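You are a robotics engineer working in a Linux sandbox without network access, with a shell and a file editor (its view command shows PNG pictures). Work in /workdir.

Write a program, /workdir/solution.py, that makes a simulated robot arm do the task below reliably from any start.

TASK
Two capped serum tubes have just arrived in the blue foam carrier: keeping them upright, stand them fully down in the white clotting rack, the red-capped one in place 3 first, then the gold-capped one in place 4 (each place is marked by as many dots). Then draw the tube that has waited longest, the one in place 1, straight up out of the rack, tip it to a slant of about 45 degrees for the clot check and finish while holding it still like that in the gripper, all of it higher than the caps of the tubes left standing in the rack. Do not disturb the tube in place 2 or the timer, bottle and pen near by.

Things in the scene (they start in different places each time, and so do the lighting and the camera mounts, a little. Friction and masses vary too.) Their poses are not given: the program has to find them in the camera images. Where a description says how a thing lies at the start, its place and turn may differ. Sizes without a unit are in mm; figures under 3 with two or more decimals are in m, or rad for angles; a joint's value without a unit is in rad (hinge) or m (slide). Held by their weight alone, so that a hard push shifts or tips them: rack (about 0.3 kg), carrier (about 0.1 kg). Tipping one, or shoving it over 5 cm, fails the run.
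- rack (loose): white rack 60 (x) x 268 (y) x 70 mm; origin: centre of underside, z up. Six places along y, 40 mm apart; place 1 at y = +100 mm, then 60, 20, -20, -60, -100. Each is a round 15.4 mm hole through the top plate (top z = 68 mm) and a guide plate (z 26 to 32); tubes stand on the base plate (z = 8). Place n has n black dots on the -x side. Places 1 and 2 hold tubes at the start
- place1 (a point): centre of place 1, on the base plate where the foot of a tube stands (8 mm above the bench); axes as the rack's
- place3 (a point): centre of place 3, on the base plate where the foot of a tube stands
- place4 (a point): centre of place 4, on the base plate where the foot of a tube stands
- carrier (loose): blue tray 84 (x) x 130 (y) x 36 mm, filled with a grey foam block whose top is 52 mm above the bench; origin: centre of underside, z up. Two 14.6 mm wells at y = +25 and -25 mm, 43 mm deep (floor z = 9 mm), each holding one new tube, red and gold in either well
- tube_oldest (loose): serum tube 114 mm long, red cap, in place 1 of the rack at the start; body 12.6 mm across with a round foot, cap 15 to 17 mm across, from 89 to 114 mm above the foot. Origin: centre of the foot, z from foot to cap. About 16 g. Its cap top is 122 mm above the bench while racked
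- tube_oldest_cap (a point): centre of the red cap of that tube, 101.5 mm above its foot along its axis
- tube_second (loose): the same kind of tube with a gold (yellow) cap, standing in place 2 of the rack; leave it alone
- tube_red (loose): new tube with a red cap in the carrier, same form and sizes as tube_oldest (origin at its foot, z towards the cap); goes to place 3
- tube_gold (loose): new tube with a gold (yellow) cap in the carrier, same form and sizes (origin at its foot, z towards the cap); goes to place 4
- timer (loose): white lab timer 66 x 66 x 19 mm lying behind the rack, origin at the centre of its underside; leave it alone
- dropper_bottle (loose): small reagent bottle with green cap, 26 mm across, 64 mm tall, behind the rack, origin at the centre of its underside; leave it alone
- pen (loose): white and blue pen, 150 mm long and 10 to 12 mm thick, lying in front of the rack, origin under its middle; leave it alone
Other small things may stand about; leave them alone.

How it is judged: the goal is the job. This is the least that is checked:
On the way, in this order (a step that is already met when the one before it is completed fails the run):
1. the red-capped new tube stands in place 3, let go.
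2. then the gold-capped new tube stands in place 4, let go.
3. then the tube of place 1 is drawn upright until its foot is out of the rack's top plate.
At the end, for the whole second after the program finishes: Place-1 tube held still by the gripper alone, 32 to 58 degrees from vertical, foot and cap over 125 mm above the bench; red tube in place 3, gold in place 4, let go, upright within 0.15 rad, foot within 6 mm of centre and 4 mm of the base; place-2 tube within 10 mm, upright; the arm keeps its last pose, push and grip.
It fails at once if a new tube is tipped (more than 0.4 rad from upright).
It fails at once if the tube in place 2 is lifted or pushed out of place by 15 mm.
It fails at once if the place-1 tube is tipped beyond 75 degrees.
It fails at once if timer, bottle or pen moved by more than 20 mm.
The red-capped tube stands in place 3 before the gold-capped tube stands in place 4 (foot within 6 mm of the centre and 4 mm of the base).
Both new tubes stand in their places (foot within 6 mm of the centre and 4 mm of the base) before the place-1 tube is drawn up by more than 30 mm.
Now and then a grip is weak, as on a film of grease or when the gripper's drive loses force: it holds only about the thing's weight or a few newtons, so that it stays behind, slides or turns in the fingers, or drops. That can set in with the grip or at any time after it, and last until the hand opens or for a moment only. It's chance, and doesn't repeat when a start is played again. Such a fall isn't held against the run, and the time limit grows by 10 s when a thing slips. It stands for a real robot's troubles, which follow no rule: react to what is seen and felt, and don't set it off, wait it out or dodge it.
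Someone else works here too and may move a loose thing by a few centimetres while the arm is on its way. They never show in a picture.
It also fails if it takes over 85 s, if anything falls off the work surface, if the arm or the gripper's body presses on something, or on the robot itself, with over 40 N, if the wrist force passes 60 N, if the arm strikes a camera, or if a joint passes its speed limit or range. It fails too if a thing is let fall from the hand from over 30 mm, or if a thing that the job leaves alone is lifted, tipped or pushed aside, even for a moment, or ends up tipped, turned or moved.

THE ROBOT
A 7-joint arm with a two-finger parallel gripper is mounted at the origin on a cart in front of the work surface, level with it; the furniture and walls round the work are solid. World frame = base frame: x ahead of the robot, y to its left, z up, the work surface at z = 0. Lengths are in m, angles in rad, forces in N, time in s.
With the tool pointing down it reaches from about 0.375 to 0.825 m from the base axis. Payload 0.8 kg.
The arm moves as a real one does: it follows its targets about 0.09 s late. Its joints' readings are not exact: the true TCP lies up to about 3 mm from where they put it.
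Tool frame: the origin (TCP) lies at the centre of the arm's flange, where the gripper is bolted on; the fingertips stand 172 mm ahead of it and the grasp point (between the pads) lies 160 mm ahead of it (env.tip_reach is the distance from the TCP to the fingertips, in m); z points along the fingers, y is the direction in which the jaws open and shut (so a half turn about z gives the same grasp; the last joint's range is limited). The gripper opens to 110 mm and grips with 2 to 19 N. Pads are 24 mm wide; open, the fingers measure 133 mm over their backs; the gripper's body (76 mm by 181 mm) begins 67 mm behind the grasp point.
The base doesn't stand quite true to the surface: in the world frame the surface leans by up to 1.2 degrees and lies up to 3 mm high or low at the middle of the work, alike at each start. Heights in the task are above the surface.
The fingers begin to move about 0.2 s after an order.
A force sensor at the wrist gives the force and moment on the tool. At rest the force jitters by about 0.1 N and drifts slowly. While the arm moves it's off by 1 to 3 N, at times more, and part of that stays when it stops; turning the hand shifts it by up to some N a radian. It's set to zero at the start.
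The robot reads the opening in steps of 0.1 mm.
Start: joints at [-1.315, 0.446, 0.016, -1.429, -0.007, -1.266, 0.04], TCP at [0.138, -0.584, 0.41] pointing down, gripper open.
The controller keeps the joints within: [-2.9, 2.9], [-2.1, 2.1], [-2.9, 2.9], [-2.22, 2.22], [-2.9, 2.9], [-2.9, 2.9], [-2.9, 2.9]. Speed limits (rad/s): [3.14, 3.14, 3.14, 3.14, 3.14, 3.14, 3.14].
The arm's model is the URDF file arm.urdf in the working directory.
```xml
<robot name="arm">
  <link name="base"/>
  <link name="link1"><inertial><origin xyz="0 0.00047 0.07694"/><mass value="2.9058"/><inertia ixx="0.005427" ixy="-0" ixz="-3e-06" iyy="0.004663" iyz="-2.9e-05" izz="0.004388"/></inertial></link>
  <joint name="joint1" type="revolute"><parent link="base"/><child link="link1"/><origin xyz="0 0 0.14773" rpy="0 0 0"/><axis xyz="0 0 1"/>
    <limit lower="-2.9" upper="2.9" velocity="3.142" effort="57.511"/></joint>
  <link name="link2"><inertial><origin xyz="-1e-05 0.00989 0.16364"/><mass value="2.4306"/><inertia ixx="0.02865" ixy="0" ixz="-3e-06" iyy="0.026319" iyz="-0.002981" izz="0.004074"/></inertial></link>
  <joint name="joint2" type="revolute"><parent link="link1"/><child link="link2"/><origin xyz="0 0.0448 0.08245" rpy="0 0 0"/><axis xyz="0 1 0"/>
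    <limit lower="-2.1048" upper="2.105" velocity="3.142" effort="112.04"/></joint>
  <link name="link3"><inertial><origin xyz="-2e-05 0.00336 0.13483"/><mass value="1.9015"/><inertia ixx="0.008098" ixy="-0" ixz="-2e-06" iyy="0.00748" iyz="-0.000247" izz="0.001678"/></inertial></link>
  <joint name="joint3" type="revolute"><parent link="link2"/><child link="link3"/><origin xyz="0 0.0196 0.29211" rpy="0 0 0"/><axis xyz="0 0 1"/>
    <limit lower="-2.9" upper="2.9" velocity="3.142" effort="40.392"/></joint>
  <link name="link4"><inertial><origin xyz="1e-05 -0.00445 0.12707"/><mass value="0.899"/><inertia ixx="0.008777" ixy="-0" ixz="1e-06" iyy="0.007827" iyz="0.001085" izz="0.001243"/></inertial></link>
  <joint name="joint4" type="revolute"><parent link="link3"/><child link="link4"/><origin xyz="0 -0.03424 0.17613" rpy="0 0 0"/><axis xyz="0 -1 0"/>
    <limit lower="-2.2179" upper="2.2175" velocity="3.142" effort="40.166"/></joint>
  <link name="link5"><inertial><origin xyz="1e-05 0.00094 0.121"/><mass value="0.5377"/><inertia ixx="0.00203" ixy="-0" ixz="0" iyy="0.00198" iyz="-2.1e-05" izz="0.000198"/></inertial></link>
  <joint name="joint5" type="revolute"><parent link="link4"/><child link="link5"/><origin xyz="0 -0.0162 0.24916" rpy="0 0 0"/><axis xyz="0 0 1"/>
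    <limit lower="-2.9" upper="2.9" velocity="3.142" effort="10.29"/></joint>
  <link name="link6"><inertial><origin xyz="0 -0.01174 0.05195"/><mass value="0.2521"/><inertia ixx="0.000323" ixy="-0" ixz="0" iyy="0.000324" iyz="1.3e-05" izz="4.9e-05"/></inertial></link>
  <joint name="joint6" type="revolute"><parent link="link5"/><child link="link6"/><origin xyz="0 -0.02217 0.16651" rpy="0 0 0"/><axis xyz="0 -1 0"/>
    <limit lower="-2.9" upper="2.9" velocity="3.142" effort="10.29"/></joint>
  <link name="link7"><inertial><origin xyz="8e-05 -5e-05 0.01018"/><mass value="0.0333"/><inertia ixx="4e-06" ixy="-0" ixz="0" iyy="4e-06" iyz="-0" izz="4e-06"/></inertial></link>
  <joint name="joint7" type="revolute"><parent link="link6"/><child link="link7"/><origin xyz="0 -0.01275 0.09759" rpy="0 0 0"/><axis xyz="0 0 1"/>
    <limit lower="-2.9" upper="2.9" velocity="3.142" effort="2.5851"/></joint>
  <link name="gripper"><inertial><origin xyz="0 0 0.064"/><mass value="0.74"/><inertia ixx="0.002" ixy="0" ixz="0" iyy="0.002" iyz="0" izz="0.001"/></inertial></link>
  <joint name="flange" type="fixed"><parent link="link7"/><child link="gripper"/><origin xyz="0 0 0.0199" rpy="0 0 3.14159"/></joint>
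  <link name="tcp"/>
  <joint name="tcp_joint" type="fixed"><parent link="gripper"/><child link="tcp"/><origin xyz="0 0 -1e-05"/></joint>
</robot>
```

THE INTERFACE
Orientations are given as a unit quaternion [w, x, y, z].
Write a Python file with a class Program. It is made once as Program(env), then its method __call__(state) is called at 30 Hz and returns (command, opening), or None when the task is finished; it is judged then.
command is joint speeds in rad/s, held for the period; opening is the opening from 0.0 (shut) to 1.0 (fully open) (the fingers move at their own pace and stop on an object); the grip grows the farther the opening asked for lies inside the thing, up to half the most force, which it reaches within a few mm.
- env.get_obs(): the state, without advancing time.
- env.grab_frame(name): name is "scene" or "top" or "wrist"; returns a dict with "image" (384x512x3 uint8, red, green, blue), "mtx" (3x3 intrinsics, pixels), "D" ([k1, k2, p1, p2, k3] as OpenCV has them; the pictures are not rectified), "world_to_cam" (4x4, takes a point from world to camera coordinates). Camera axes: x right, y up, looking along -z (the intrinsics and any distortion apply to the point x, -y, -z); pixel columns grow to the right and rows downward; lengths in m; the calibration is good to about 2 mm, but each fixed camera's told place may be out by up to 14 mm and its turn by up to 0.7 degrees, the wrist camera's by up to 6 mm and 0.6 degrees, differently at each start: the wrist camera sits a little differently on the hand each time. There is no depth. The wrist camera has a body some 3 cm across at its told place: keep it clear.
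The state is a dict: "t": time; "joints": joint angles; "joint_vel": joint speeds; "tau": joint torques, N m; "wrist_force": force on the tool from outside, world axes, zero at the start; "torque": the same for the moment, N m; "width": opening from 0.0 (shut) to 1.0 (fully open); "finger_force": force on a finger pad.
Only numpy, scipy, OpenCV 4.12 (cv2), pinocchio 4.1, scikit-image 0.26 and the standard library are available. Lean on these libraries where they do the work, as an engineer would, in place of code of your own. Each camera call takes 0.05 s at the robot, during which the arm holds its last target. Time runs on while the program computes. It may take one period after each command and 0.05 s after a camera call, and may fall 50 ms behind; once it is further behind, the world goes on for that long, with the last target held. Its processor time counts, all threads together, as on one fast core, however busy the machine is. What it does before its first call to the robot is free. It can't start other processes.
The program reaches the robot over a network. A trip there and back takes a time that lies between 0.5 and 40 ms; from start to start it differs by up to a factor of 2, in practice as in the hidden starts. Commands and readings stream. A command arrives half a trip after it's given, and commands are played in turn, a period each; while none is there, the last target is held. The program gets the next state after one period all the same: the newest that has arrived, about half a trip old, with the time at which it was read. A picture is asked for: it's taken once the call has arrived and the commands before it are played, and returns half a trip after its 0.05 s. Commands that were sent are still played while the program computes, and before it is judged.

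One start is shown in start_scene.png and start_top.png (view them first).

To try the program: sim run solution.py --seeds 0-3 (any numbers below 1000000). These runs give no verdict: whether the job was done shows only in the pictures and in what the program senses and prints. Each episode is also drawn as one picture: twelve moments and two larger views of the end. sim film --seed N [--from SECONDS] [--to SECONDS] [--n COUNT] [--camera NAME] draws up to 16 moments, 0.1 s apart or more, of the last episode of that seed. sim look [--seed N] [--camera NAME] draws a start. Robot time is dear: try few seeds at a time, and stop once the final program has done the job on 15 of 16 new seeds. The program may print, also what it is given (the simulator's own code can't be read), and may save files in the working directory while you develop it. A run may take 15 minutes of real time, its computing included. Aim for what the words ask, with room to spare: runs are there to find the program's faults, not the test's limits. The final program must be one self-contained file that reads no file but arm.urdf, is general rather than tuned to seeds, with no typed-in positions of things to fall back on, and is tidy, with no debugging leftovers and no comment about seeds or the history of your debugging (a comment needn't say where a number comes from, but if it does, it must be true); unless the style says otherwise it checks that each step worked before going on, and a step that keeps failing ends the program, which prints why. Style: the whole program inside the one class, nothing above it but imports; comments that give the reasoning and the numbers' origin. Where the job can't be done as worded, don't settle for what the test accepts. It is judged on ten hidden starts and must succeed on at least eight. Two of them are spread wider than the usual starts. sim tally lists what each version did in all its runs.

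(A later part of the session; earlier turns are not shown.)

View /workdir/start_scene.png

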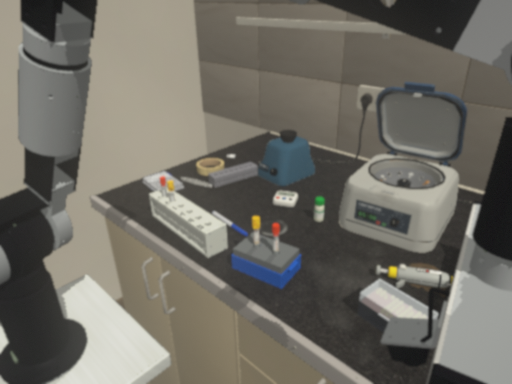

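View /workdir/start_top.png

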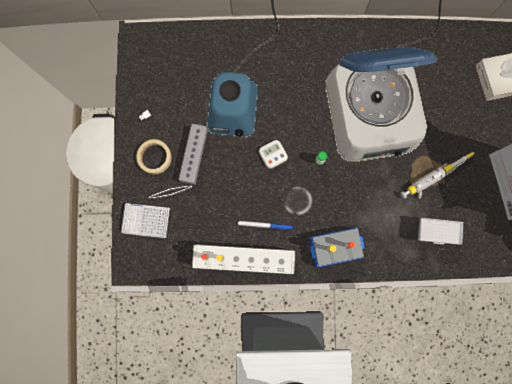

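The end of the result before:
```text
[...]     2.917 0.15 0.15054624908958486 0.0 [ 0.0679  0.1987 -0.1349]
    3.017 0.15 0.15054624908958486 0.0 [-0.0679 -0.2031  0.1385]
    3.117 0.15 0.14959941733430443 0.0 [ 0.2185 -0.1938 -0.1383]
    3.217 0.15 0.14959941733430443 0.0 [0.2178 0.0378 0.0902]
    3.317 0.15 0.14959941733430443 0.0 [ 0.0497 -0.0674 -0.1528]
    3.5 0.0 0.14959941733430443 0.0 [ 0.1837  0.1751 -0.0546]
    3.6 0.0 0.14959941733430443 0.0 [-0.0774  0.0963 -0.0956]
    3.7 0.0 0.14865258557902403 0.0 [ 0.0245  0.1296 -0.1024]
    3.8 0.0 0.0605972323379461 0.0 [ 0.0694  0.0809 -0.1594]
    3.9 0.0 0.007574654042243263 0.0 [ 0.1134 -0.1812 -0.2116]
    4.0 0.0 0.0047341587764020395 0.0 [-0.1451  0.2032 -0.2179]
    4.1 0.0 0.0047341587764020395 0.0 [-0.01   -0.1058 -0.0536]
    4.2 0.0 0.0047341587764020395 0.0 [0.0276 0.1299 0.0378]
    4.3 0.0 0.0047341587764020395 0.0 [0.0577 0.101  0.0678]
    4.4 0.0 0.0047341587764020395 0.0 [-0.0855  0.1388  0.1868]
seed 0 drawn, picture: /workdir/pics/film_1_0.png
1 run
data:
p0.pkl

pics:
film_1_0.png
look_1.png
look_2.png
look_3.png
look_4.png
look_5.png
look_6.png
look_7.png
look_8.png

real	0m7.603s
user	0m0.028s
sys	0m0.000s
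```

```bash
cd /workdir; cat > dev/a0.py <<'E'
import numpy as np,pickle,cv2,pinocchio as pin
np.set_printoptions(precision=4,suppress=True,linewidth=150)
o=pickle.load(open('data/p0.pkl','rb'))
m=pin.buildModelFromUrdf('arm.urdf');d=m.createData();fid=m.getFrameId('tcp')
for n,f,s in o:
    pin.framesForwardKinematics(m,d,s['joints']);T=d.oMf[fid].homogeneous
    C=np.linalg.inv(f['world_to_cam'])
    print(n,C[:3,3], list(f))
    if n=='wrist':print(np.linalg.inv(T)@C)
print(T)
im=[cv2.resize(f['image'][...,::-1],None,fx=1.5,fy=1.5) for n,f,s in o[3:]]
cv2.imwrite('m.png',np.vstack([np.hstack(im[:2]),np.hstack(im[2:])]))
E
python3 dev/a0.py
```

View /workdir/m.png

View /workdir/pics/film_1_0.png

```text
top [0.4    0.0959 1.3936] ['image', 'mtx', 'D', 'world_to_cam']
scene [-0.102  -0.6127  0.5307] ['image', 'mtx', 'D', 'world_to_cam']
wrist [ 0.1537 -0.651   0.3893] ['image', 'mtx', 'D', 'world_to_cam']
[[ 0.0006  0.9654  0.2608  0.069 ]
 [ 1.     -0.0005 -0.0005  0.0001]
 [-0.0004  0.2608 -0.9654  0.02  ]
 [ 0.      0.      0.      1.    ]]
wrist [ 0.1536 -0.6509  0.3897] ['image', 'mtx', 'D', 'world_to_cam']
[[ 0.0005  0.9654  0.2608  0.069 ]
 [ 1.     -0.0004 -0.0005  0.0001]
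 [-0.0003  0.2608 -0.9654  0.02  ]
 [ 0.      0.      0.      1.    ]]
wrist [ 0.1536 -0.6509  0.3897] ['image', 'mtx', 'D', 'world_to_cam']
[[ 0.0005  0.9654  0.2608  0.069 ]
 [ 1.     -0.0004 -0.0005  0.0001]
 [-0.0003  0.2608 -0.9654  0.02  ]
 [ 0.      0.      0.      1.    ]]
wrist [ 0.1536 -0.6509  0.3897] ['image', 'mtx', 'D', 'world_to_cam']
[[ 0.0006  0.9654  0.2608  0.069 ]
 [ 1.     -0.0005 -0.0005  0.0001]
 [-0.0003  0.2608 -0.9654  0.02  ]
 [ 0.      0.      0.      1.    ]]
wrist [ 0.1536 -0.6509  0.3897] ['image', 'mtx', 'D', 'world_to_cam']
[[ 0.0006  0.9654  0.2608  0.069 ]
 [ 1.     -0.0004 -0.0005  0.0001]
 [-0.0004  0.2608 -0.9654  0.02  ]
 [ 0.      0.      0.      1.    ]]
[[ 0.2297 -0.9733  0.      0.1378]
 [-0.9733 -0.2297  0.0009 -0.5837]
 [-0.0009 -0.0003 -1.      0.4097]
 [ 0.      0.      0.      1.    ]]
```

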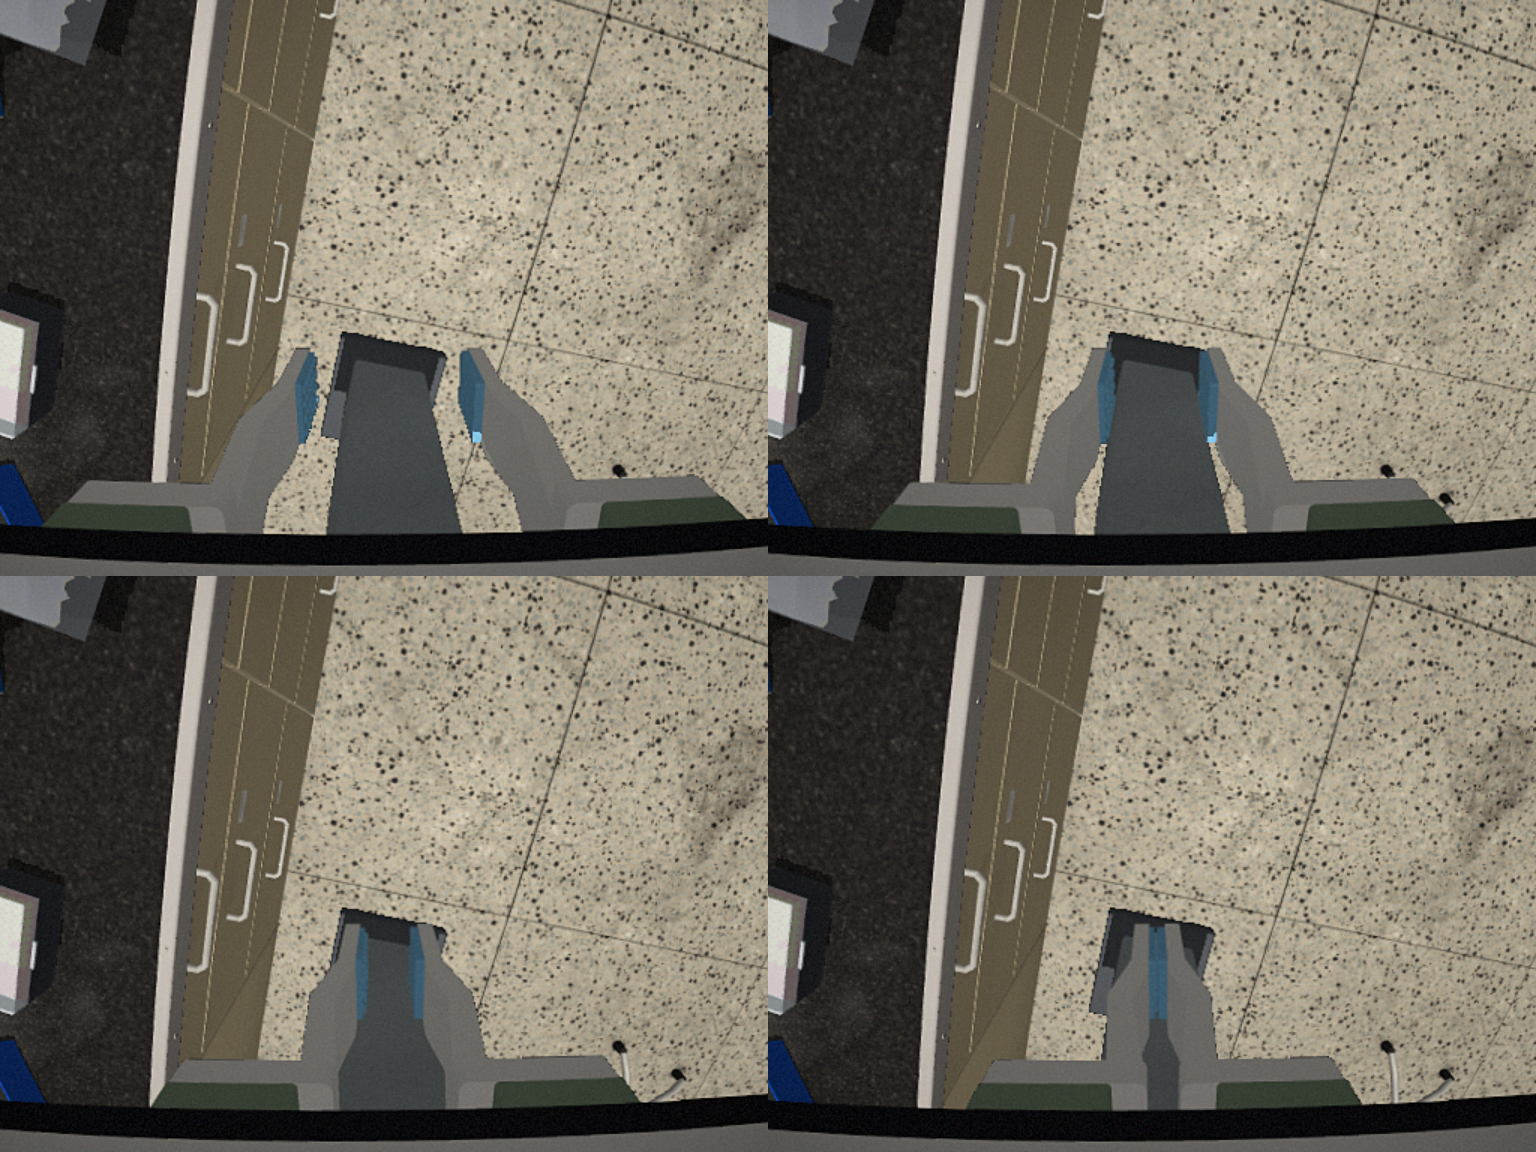

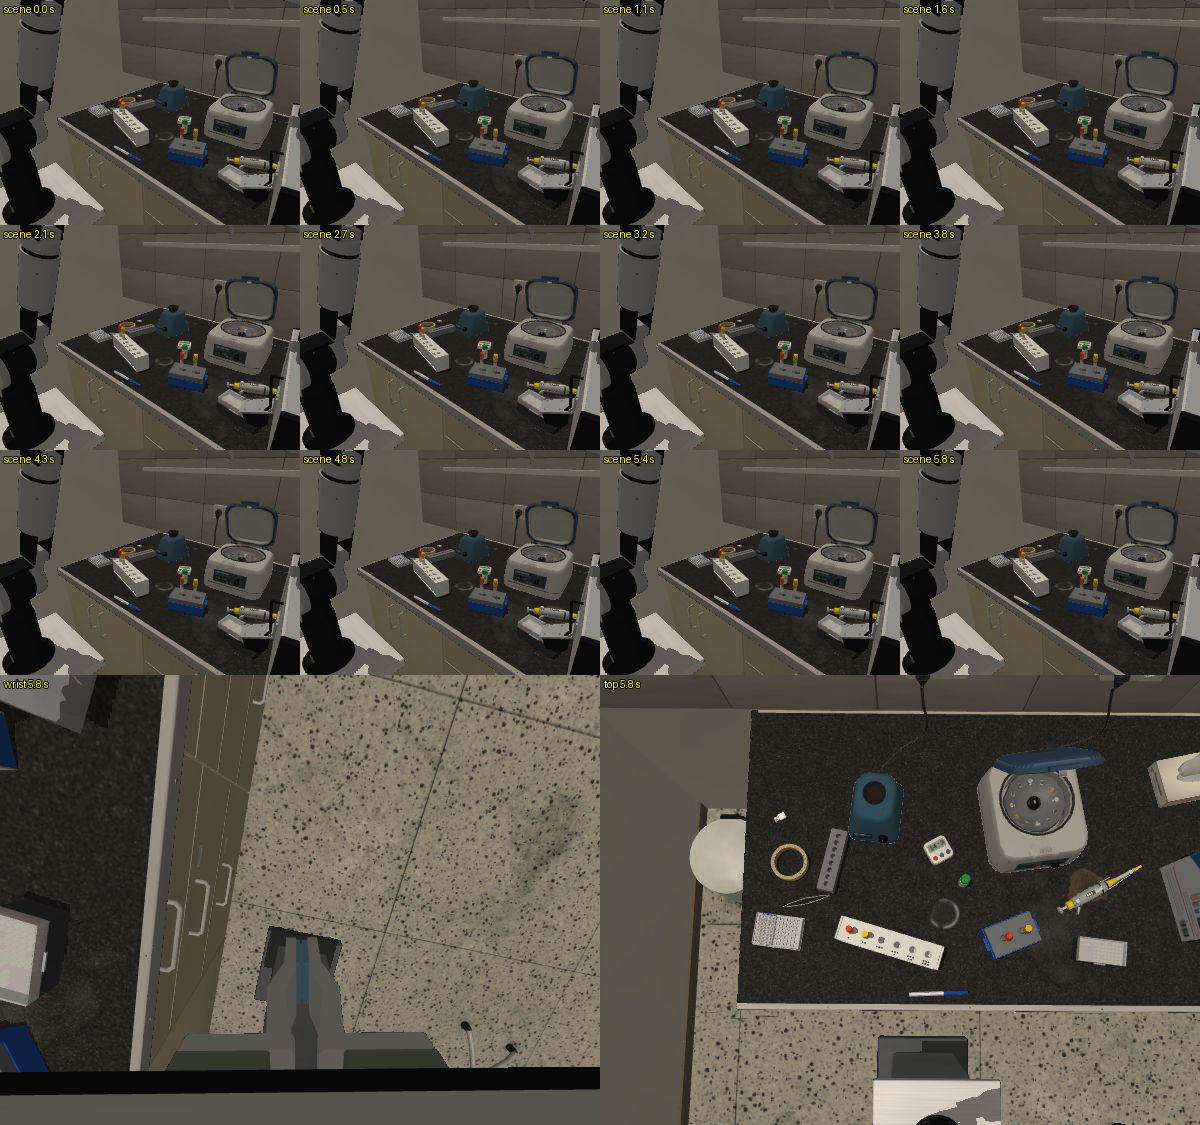

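```bash
cd /workdir; cat > dev/p1.py <<'E'
import numpy as np, pickle, cv2, pinocchio as pin, time
from scipy.spatial.transform import Rotation as Rot
class Program:
    def __init__(s, env):
        s.env=env; s.g=s.run(); s.m=pin.buildModelFromUrdf('arm.urdf'); s.d=s.m.createData(); s.f=s.m.getFrameId('tcp'); s.o=1.0; s.out=[]
    def __call__(s, st):
        s.st=st
        return next(s.g,None)
    def fk(s,q):
        pin.framesForwardKinematics(s.m,s.d,q); return s.d.oMf[s.f].homogeneous.copy()
    def ik(s,p,R,q):
        q=q.copy()
        for i in range(10):
            T=s.fk(q); e=np.r_[p-T[:3,3],pin.log3(R@T[:3,:3].T)]
            if np.abs(e).max()<1e-6:break
            J=pin.computeFrameJacobian(s.m,s.d,q,s.f,pin.LOCAL_WORLD_ALIGNED); J[:,2]=0
            q+=J.T@np.linalg.solve(J@J.T+1e-6*np.eye(6),e)
        return q
    def move(s,g,yaw,T):
        x=np.array([np.sin(yaw),-np.cos(yaw),0]); z=np.array([0,0,-1.]); R=np.c_[x,np.cross(z,x),z]
        p=np.array(g)+[0,0,.16]; A=s.fk(s.q); w=pin.log3(R@A[:3,:3].T); n=int(T*30)
        for i in range(1,n+1):
            u=i/n; u=u**3*(10-15*u+6*u*u)
            q=s.ik(A[:3,3]+u*(p-A[:3,3]),pin.exp3(u*w)@A[:3,:3],s.q); v=(q-s.q)*30; s.q=q
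            yield v,s.o
        L=[]
        for i in range(12):
            yield np.zeros(7),s.o
            L.append(np.linalg.norm(s.fk(s.st['joints'])[:3,3]-p)*1000)
        print(round(s.st['t'],2),np.round(L,1),(s.st['joints']-s.q).round(4),s.st['wrist_force'].round(2))
    def snap(s,n='wrist'):
        f=s.env.grab_frame(n); s.out.append((n,f,dict(s.st,qc=s.q.copy()))); return f
    def wait(s,T):
        for i in range(int(T*30)): yield np.zeros(7),s.o
    def bp(s,f,uv,z):
        n=cv2.undistortPoints(np.array(uv,float).reshape(-1,1,2),f['mtx'],f['D']).reshape(-1,2)
        C=np.linalg.inv(f['world_to_cam']); d=np.c_[n[:,0],-n[:,1],-np.ones(len(n))]@C[:3,:3].T
        return C[:3,3]+d*((z-C[2,3])/d[:,2:])
    def caps(s,f,amin):
        h=cv2.cvtColor(f['image'],cv2.COLOR_RGB2HSV); H,S,V=[h[...,i].astype(int) for i in range(3)]
        o=[]
        for m in (((H<9)|(H>172))&(S>140)&(V>90),(H>17)&(H<33)&(S>140)&(V>90)):
            n,l,stt,c=cv2.connectedComponentsWithStats(m.astype(np.uint8)); o.append(s.bp(f,c[1:][stt[1:,4]>amin],.118))
        return o
    def run(s):
        np.set_printoptions(precision=4,suppress=True,linewidth=200)
        s.q=s.st['joints'].copy()
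        f=s.snap('top'); s.snap('scene'); s.snap()
        R,G=s.caps(f,10)
        P=sorted([(r,g) for r in R for g in G if .03<np.linalg.norm(r-g)<.062 and r[0]<.68],key=lambda p:p[0][1]); print(P)
        (cr,cg),(r1,r2)=P[0],P[-1]
        d=r1-r2; d/=np.linalg.norm(d); ry=np.arctan2(-d[0],d[1]); e=(cr-cg)*np.sign((cr-cg)[1]); cy=np.arctan2(-e[0],e[1])
        p3=r1-.08*d; s.o=.4
        yield from s.move([cr[0],cr[1],.25],cy,2.5); s.snap()
        yield from s.move([cr[0],cr[1],.16],cy,1); s.snap()
        yield from s.move([cr[0],cr[1],.16],cy+1.2,1.2); s.snap()
        yield from s.move([p3[0],p3[1],.2],ry+1.57,1.5); s.snap()
        yield from s.move([p3[0],p3[1],.16],ry+2.8,1.3); s.snap()
        yield from s.move([p3[0],p3[1],.16],ry+1.2,1.4); s.snap()
        yield from s.move([p3[0],p3[1],.25],ry,1.3); s.snap()
        yield from s.move([p3[0],p3[1],.19],ry,.8); s.snap();s.snap('scene');s.snap('top')
        yield from s.move([p3[0],p3[1],.155],ry,.6); s.snap()
        yield from s.move([r1[0],r1[1],.155],ry,.8); s.snap()
        pickle.dump(s.out,open('/workdir/data/p1_%d.pkl'%int(abs(cr[0])*1e5),'wb'))
E
time sim run dev/p1.py --seeds 1-3; ls -t data
```

```text
seed 1: ran (18.72 s)
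  peaks (forces smoothed over 0.04 s; joint_speed as a share of its limit): {'wrist_N': 0.81, 'joint_speed': 0.68}
  printed:
    [(array([ 0.4346, -0.1254,  0.118 ]), array([ 0.4309, -0.0758,  0.118 ])), (array([0.39  , 0.2923, 0.118 ]), array([0.4004, 0.2537, 0.118 ]))]
    3.1 [1.1 0.9 0.8 0.7 0.7 0.6 0.6 0.6 0.6 0.6 0.6 0.6] [-0.0004 -0.0008 -0.      0.0006 -0.0003  0.0001  0.0001] [-0.34  0.15  0.16]
    4.57 [1.4 1.2 1.1 1.1 1.1 1.1 1.  1.  0.9 0.9 0.8 0.8] [ 0.     -0.0005 -0.      0.0013 -0.      0.      0.    ] [-0.    0.13 -0.03]
    6.23 [0.6 0.6 0.6 0.6 0.6 0.7 0.6 0.6 0.7 0.6 0.7 0.6] [ 0.     -0.0006 -0.      0.001  -0.0001  0.      0.0002] [ 0.29  0.6  -0.18]
    8.2 [1.9 1.4 1.1 0.9 0.8 0.7 0.6 0.6 0.5 0.5 0.5 0.5] [ 0.0001 -0.001  -0.      0.0001 -0.0007  0.0001 -0.0002] [ 0.3   0.98 -0.13]
    9.97 [4.5 4.1 3.6 3.1 2.7 2.3 2.  1.8 1.5 1.4 1.3 1.1] [-0.0002 -0.0006 -0.      0.0021  0.0009 -0.0003  0.0002] [-0.49  1.06 -0.1 ]
    11.84 [0.7 0.7 0.7 0.7 0.7 0.7 0.7 0.7 0.7 0.7 0.7 0.7] [-0.0002 -0.0006 -0.      0.0011 -0.0003 -0.0001 -0.0002] [0.22 0.28 0.21]
    13.61 [5.1 4.4 3.7 3.1 2.5 2.  1.5 1.1 0.8 0.6 0.3 0.2] [ 0.0004  0.0001 -0.     -0.0003 -0.0007  0.0002  0.0001] [ 0.33 -0.11 -0.04]
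    14.88 [1.9 1.4 1.2 1.2 1.2 1.2 1.2 1.3 1.3 1.2 1.3 1.2] [ 0.     -0.0012 -0.      0.0018  0.0003  0.     -0.    ] [0.35 0.15 0.14]
    16.08 [0.6 0.2 0.2 0.3 0.3 0.3 0.3 0.3 0.3 0.3 0.3 0.3] [-0.0002  0.     -0.      0.0005 -0.0002  0.0001  0.    ] [ 0.1   0.06 -0.02]
    17.35 [0.8 0.4 0.4 0.4 0.4 0.4 0.4 0.5 0.5 0.6 0.6 0.6] [ 0.0003 -0.0009 -0.      0.0005 -0.0003  0.0001  0.0001] [ 0.05  0.02 -0.35]
seed 2: ran (18.73 s)
  peaks (forces smoothed over 0.04 s; joint_speed as a share of its limit): {'wrist_N': 0.8, 'joint_speed': 0.68}
  printed:
    [(array([ 0.5885, -0.2098,  0.118 ]), array([ 0.5855, -0.1599,  0.118 ])), (array([0.6427, 0.1665, 0.118 ]), array([0.6323, 0.1277, 0.118 ]))]
    3.1 [1.1 1.  1.  0.9 0.9 0.9 0.9 0.9 0.9 0.9 0.9 0.9] [-0.0005 -0.0009 -0.      0.0006 -0.0001 -0.      0.0001] [-0.1  -0.05 -0.14]
    4.57 [1.2 1.  1.  1.  1.  1.  1.  1.  1.  1.  1.  1. ] [ 0.0003 -0.0005 -0.      0.0015 -0.0002  0.      0.    ] [-0.07 -0.14  0.12]
    6.23 [0.6 0.6 0.6 0.6 0.6 0.6 0.6 0.6 0.6 0.6 0.6 0.6] [ 0.0003 -0.0006 -0.      0.0007 -0.0002  0.      0.0002] [ 0.02  0.06 -0.01]
    8.2 [1.1 0.9 0.8 0.7 0.7 0.7 0.7 0.7 0.7 0.7 0.7 0.7] [-0.0002 -0.0008  0.      0.0004 -0.001   0.0001 -0.    ] [ 0.18 -0.01  0.31]
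    9.97 [4.6 4.1 3.7 3.2 2.8 2.4 2.1 1.9 1.7 1.5 1.4 1.3] [-0.0001 -0.0006  0.      0.0021  0.0006 -0.0003  0.0002] [ 0.11 -0.18  0.09]
    11.84 [0.8 0.8 0.8 0.8 0.8 0.8 0.8 0.8 0.8 0.8 0.8 0.8] [-0.0001 -0.0006  0.      0.001  -0.0001 -0.0001 -0.0002] [ 0.11  0.12 -0.14]
    13.61 [6.2 5.4 4.6 3.8 3.1 2.4 1.9 1.4 1.  0.7 0.5 0.3] [-0.0003  0.0001 -0.     -0.0003 -0.0007  0.0002  0.    ] [-0.22 -0.43 -0.15]
    14.88 [1.1 0.8 0.8 0.8 0.9 0.8 0.8 0.8 0.8 0.9 0.8 0.9] [ 0.0003 -0.0006 -0.      0.0012  0.0006  0.      0.    ] [ 0.   -0.01 -0.03]
    16.08 [0.7 0.3 0.3 0.3 0.3 0.3 0.3 0.3 0.3 0.3 0.3 0.3] [ 0.0003 -0.0001  0.      0.0005 -0.0002  0.     -0.    ] [-0.25 -0.    0.2 ]
    17.35 [0.5 0.8 0.8 0.8 0.8 0.8 0.8 0.8 0.8 0.8 0.8 0.8] [ 0.0009 -0.0004  0.      0.0008 -0.0004 -0.0001  0.0001] [ 0.15  0.07 -0.06]
seed 3: ran (18.74 s)
  peaks (forces smoothed over 0.04 s; joint_speed as a share of its limit): {'wrist_N': 0.82, 'joint_speed': 0.68}
  printed:
    [(array([ 0.5551, -0.204 ,  0.118 ]), array([ 0.5566, -0.2537,  0.118 ])), (array([0.4842, 0.1718, 0.118 ]), array([0.486 , 0.1316, 0.118 ]))]
    3.1 [1.  0.9 0.9 0.9 0.9 0.9 0.9 0.8 0.8 0.8 0.8 0.8] [-0.0004 -0.0009 -0.      0.0006 -0.0001  0.      0.0001] [-0.17 -0.41 -0.15]
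    4.57 [1.2 1.  1.  1.  1.  1.  1.  1.  1.  1.1 1.  1.1] [ 0.0002 -0.0005  0.      0.0016 -0.0002  0.      0.    ] [-0.14  0.13  0.08]
    6.24 [0.6 0.6 0.6 0.6 0.6 0.6 0.6 0.6 0.6 0.6 0.6 0.6] [ 0.0002 -0.0006  0.      0.0007 -0.0002  0.      0.0002] [-0.28 -0.1  -0.04]
    8.21 [0.3 0.2 0.2 0.2 0.2 0.2 0.2 0.2 0.2 0.2 0.2 0.2] [ 0.0002 -0.0004 -0.     -0.0007 -0.0005  0.0001 -0.0001] [-0.41 -0.34 -0.44]
    9.97 [4.9 4.4 3.9 3.4 3.  2.6 2.2 1.9 1.7 1.5 1.3 1.2] [ 0.     -0.0014 -0.      0.0014  0.0009 -0.0003  0.0002] [-0.35 -0.13 -0.39]
    11.85 [0.7 0.7 0.7 0.7 0.7 0.7 0.7 0.7 0.7 0.7 0.7 0.7] [ 0.     -0.0007 -0.      0.001  -0.0003 -0.0001 -0.0002] [-0.28 -0.13 -0.36]
    13.62 [5.4 4.7 3.9 3.3 2.7 2.1 1.6 1.2 0.9 0.6 0.3 0.2] [ 0.0003  0.0001 -0.     -0.0003 -0.0007  0.0002  0.    ] [-0.13 -0.36 -0.51]
    14.88 [1.6 1.2 1.1 1.1 1.1 1.1 1.1 1.1 1.1 1.1 1.1 1.1] [ 0.0001 -0.001  -0.      0.0016  0.0002  0.     -0.    ] [-0.54  0.08 -0.25]
    16.09 [0.6 0.2 0.2 0.2 0.3 0.3 0.3 0.3 0.3 0.3 0.3 0.3] [-0.      0.     -0.      0.0005 -0.0002  0.0001 -0.    ] [-0.01 -0.09 -0.18]
    17.37 [0.9 0.5 0.4 0.4 0.4 0.4 0.5 0.5 0.6 0.6 0.6 0.6] [ 0.0001 -0.0009 -0.      0.0005 -0.0004  0.      0.0001] [ 0.01 -0.18 -0.19]
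seed 1 drawn, picture: /workdir/pics/film_4_1.png
seed 2 drawn, picture: /workdir/pics/film_4_2.png
seed 3 drawn, picture: /workdir/pics/film_4_3.png
3 run
p1_58848.pkl
p1_43455.pkl
p1_55508.pkl
p0.pkl

real	0m18.231s
user	0m0.018s
sys	0m0.011s
```

```bash
cd /workdir; cat > dev/mont.py <<'E'
import numpy as np,pickle,cv2,sys
o=pickle.load(open(sys.argv[1],'rb'))
idx=eval(sys.argv[3]) if len(sys.argv)>3 else range(len(o))
im=[]
for i in idx:
    if i>=len(o):break
    a=o[i][1]['image'][...,::-1].copy(); cv2.putText(a,f"{i} t={o[i][2]['t']:.1f}",(5,15),0,.5,(0,255,0)); im.append(a)
while len(im)%3: im.append(im[0]*0)
cv2.imwrite(sys.argv[2],np.vstack([np.hstack(im[i:i+3]) for i in range(0,len(im),3)]))
E
python3 dev/mont.py data/p1_55508.pkl m.png "range(3,15)"; python3 dev/mont.py data/p1_58848.pkl m2.png "range(3,15)"
```

View /workdir/m.png

View /workdir/m2.png

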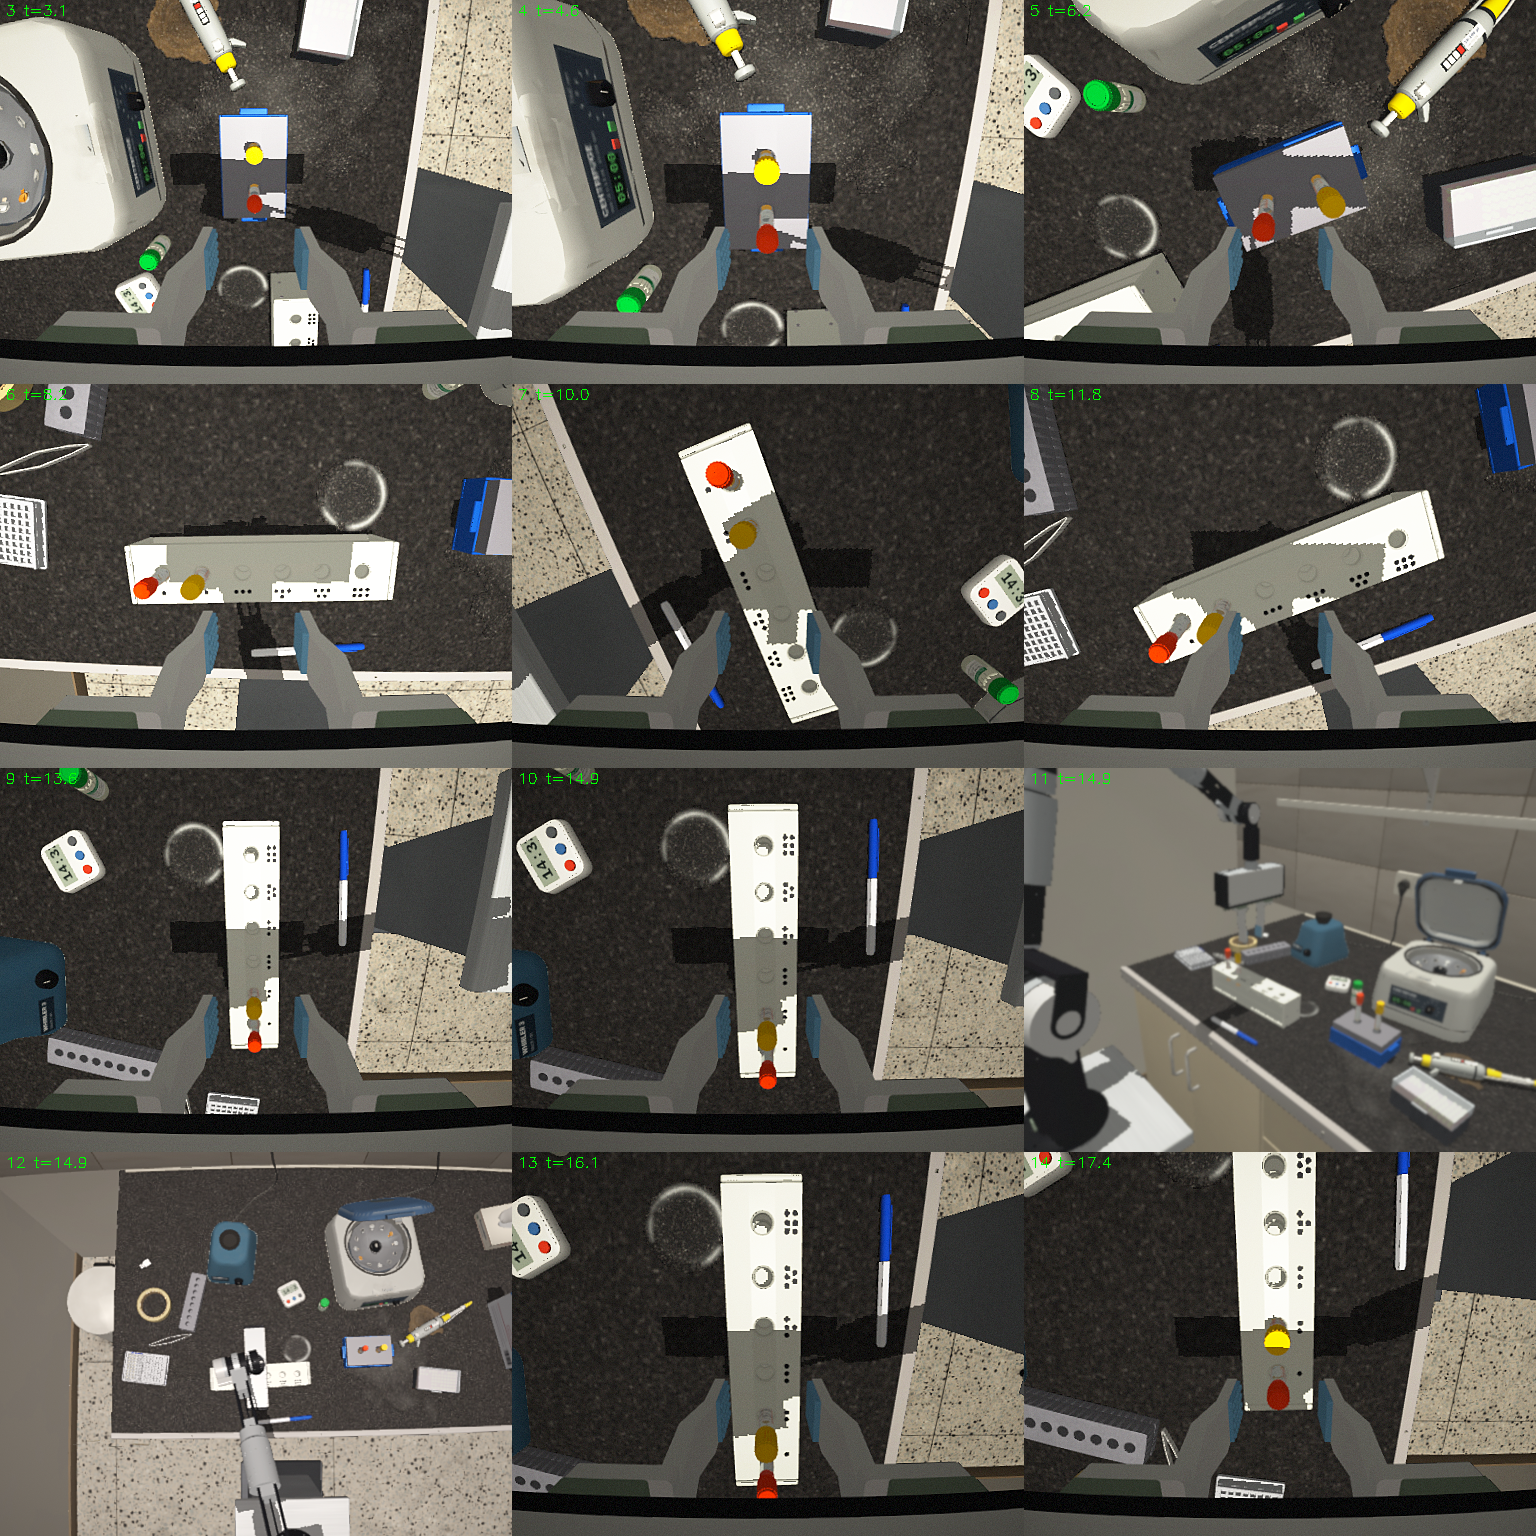

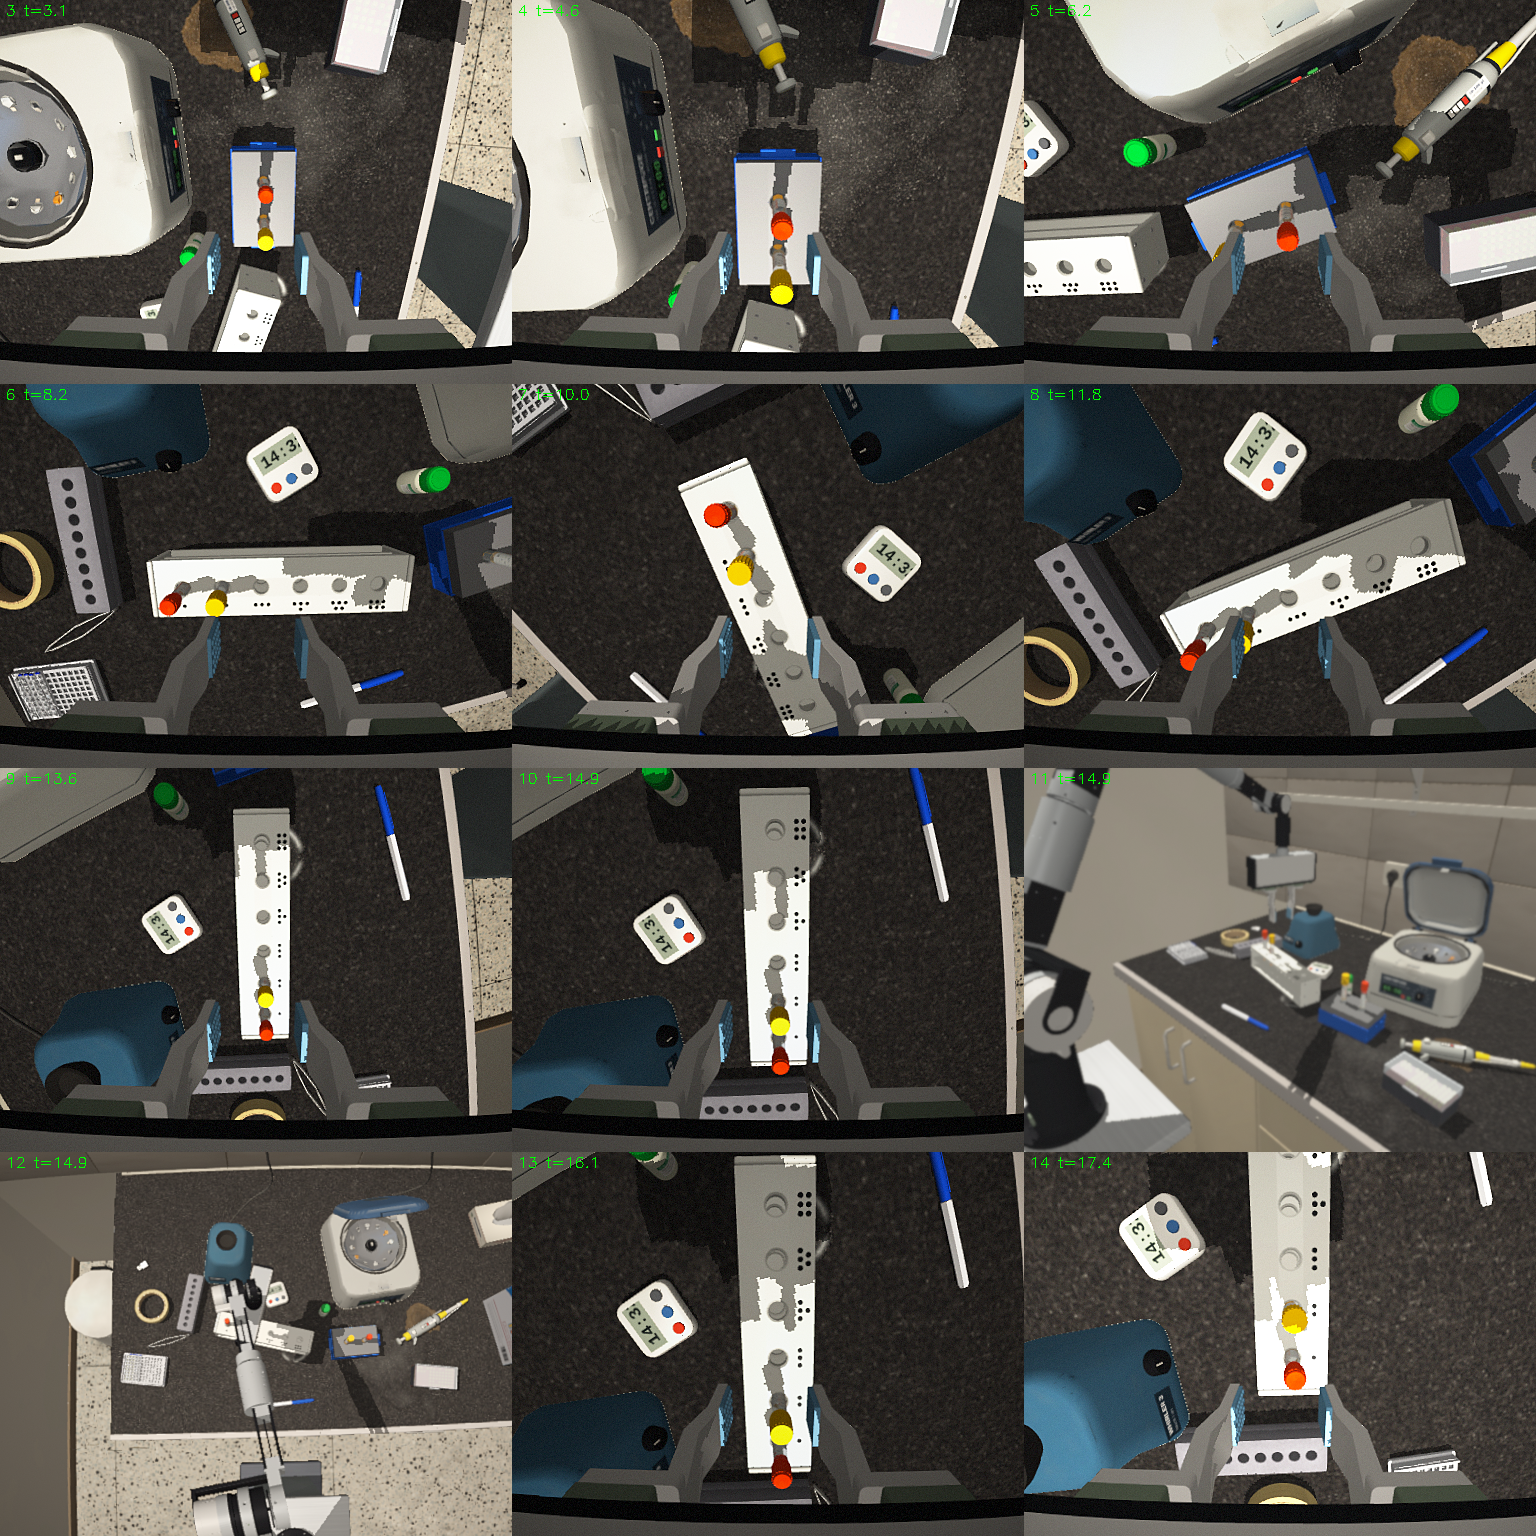

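```bash
cd /workdir; python3 -c "
import numpy as np,pickle,cv2
a=pickle.load(open('data/p1_55508.pkl','rb'));b=pickle.load(open('data/p1_58848.pkl','rb'));c=pickle.load(open('data/p1_43455.pkl','rb'))
z=lambda im:cv2.resize(im[...,::-1],None,fx=4,fy=4,interpolation=cv2.INTER_CUBIC)
cv2.imwrite('m.png',np.hstack([z(o[i][1]['image'][0:360,200:320]) for o,i in ((a,13),(b,13),(c,13),(a,4))]))
"
```

View /workdir/m.png

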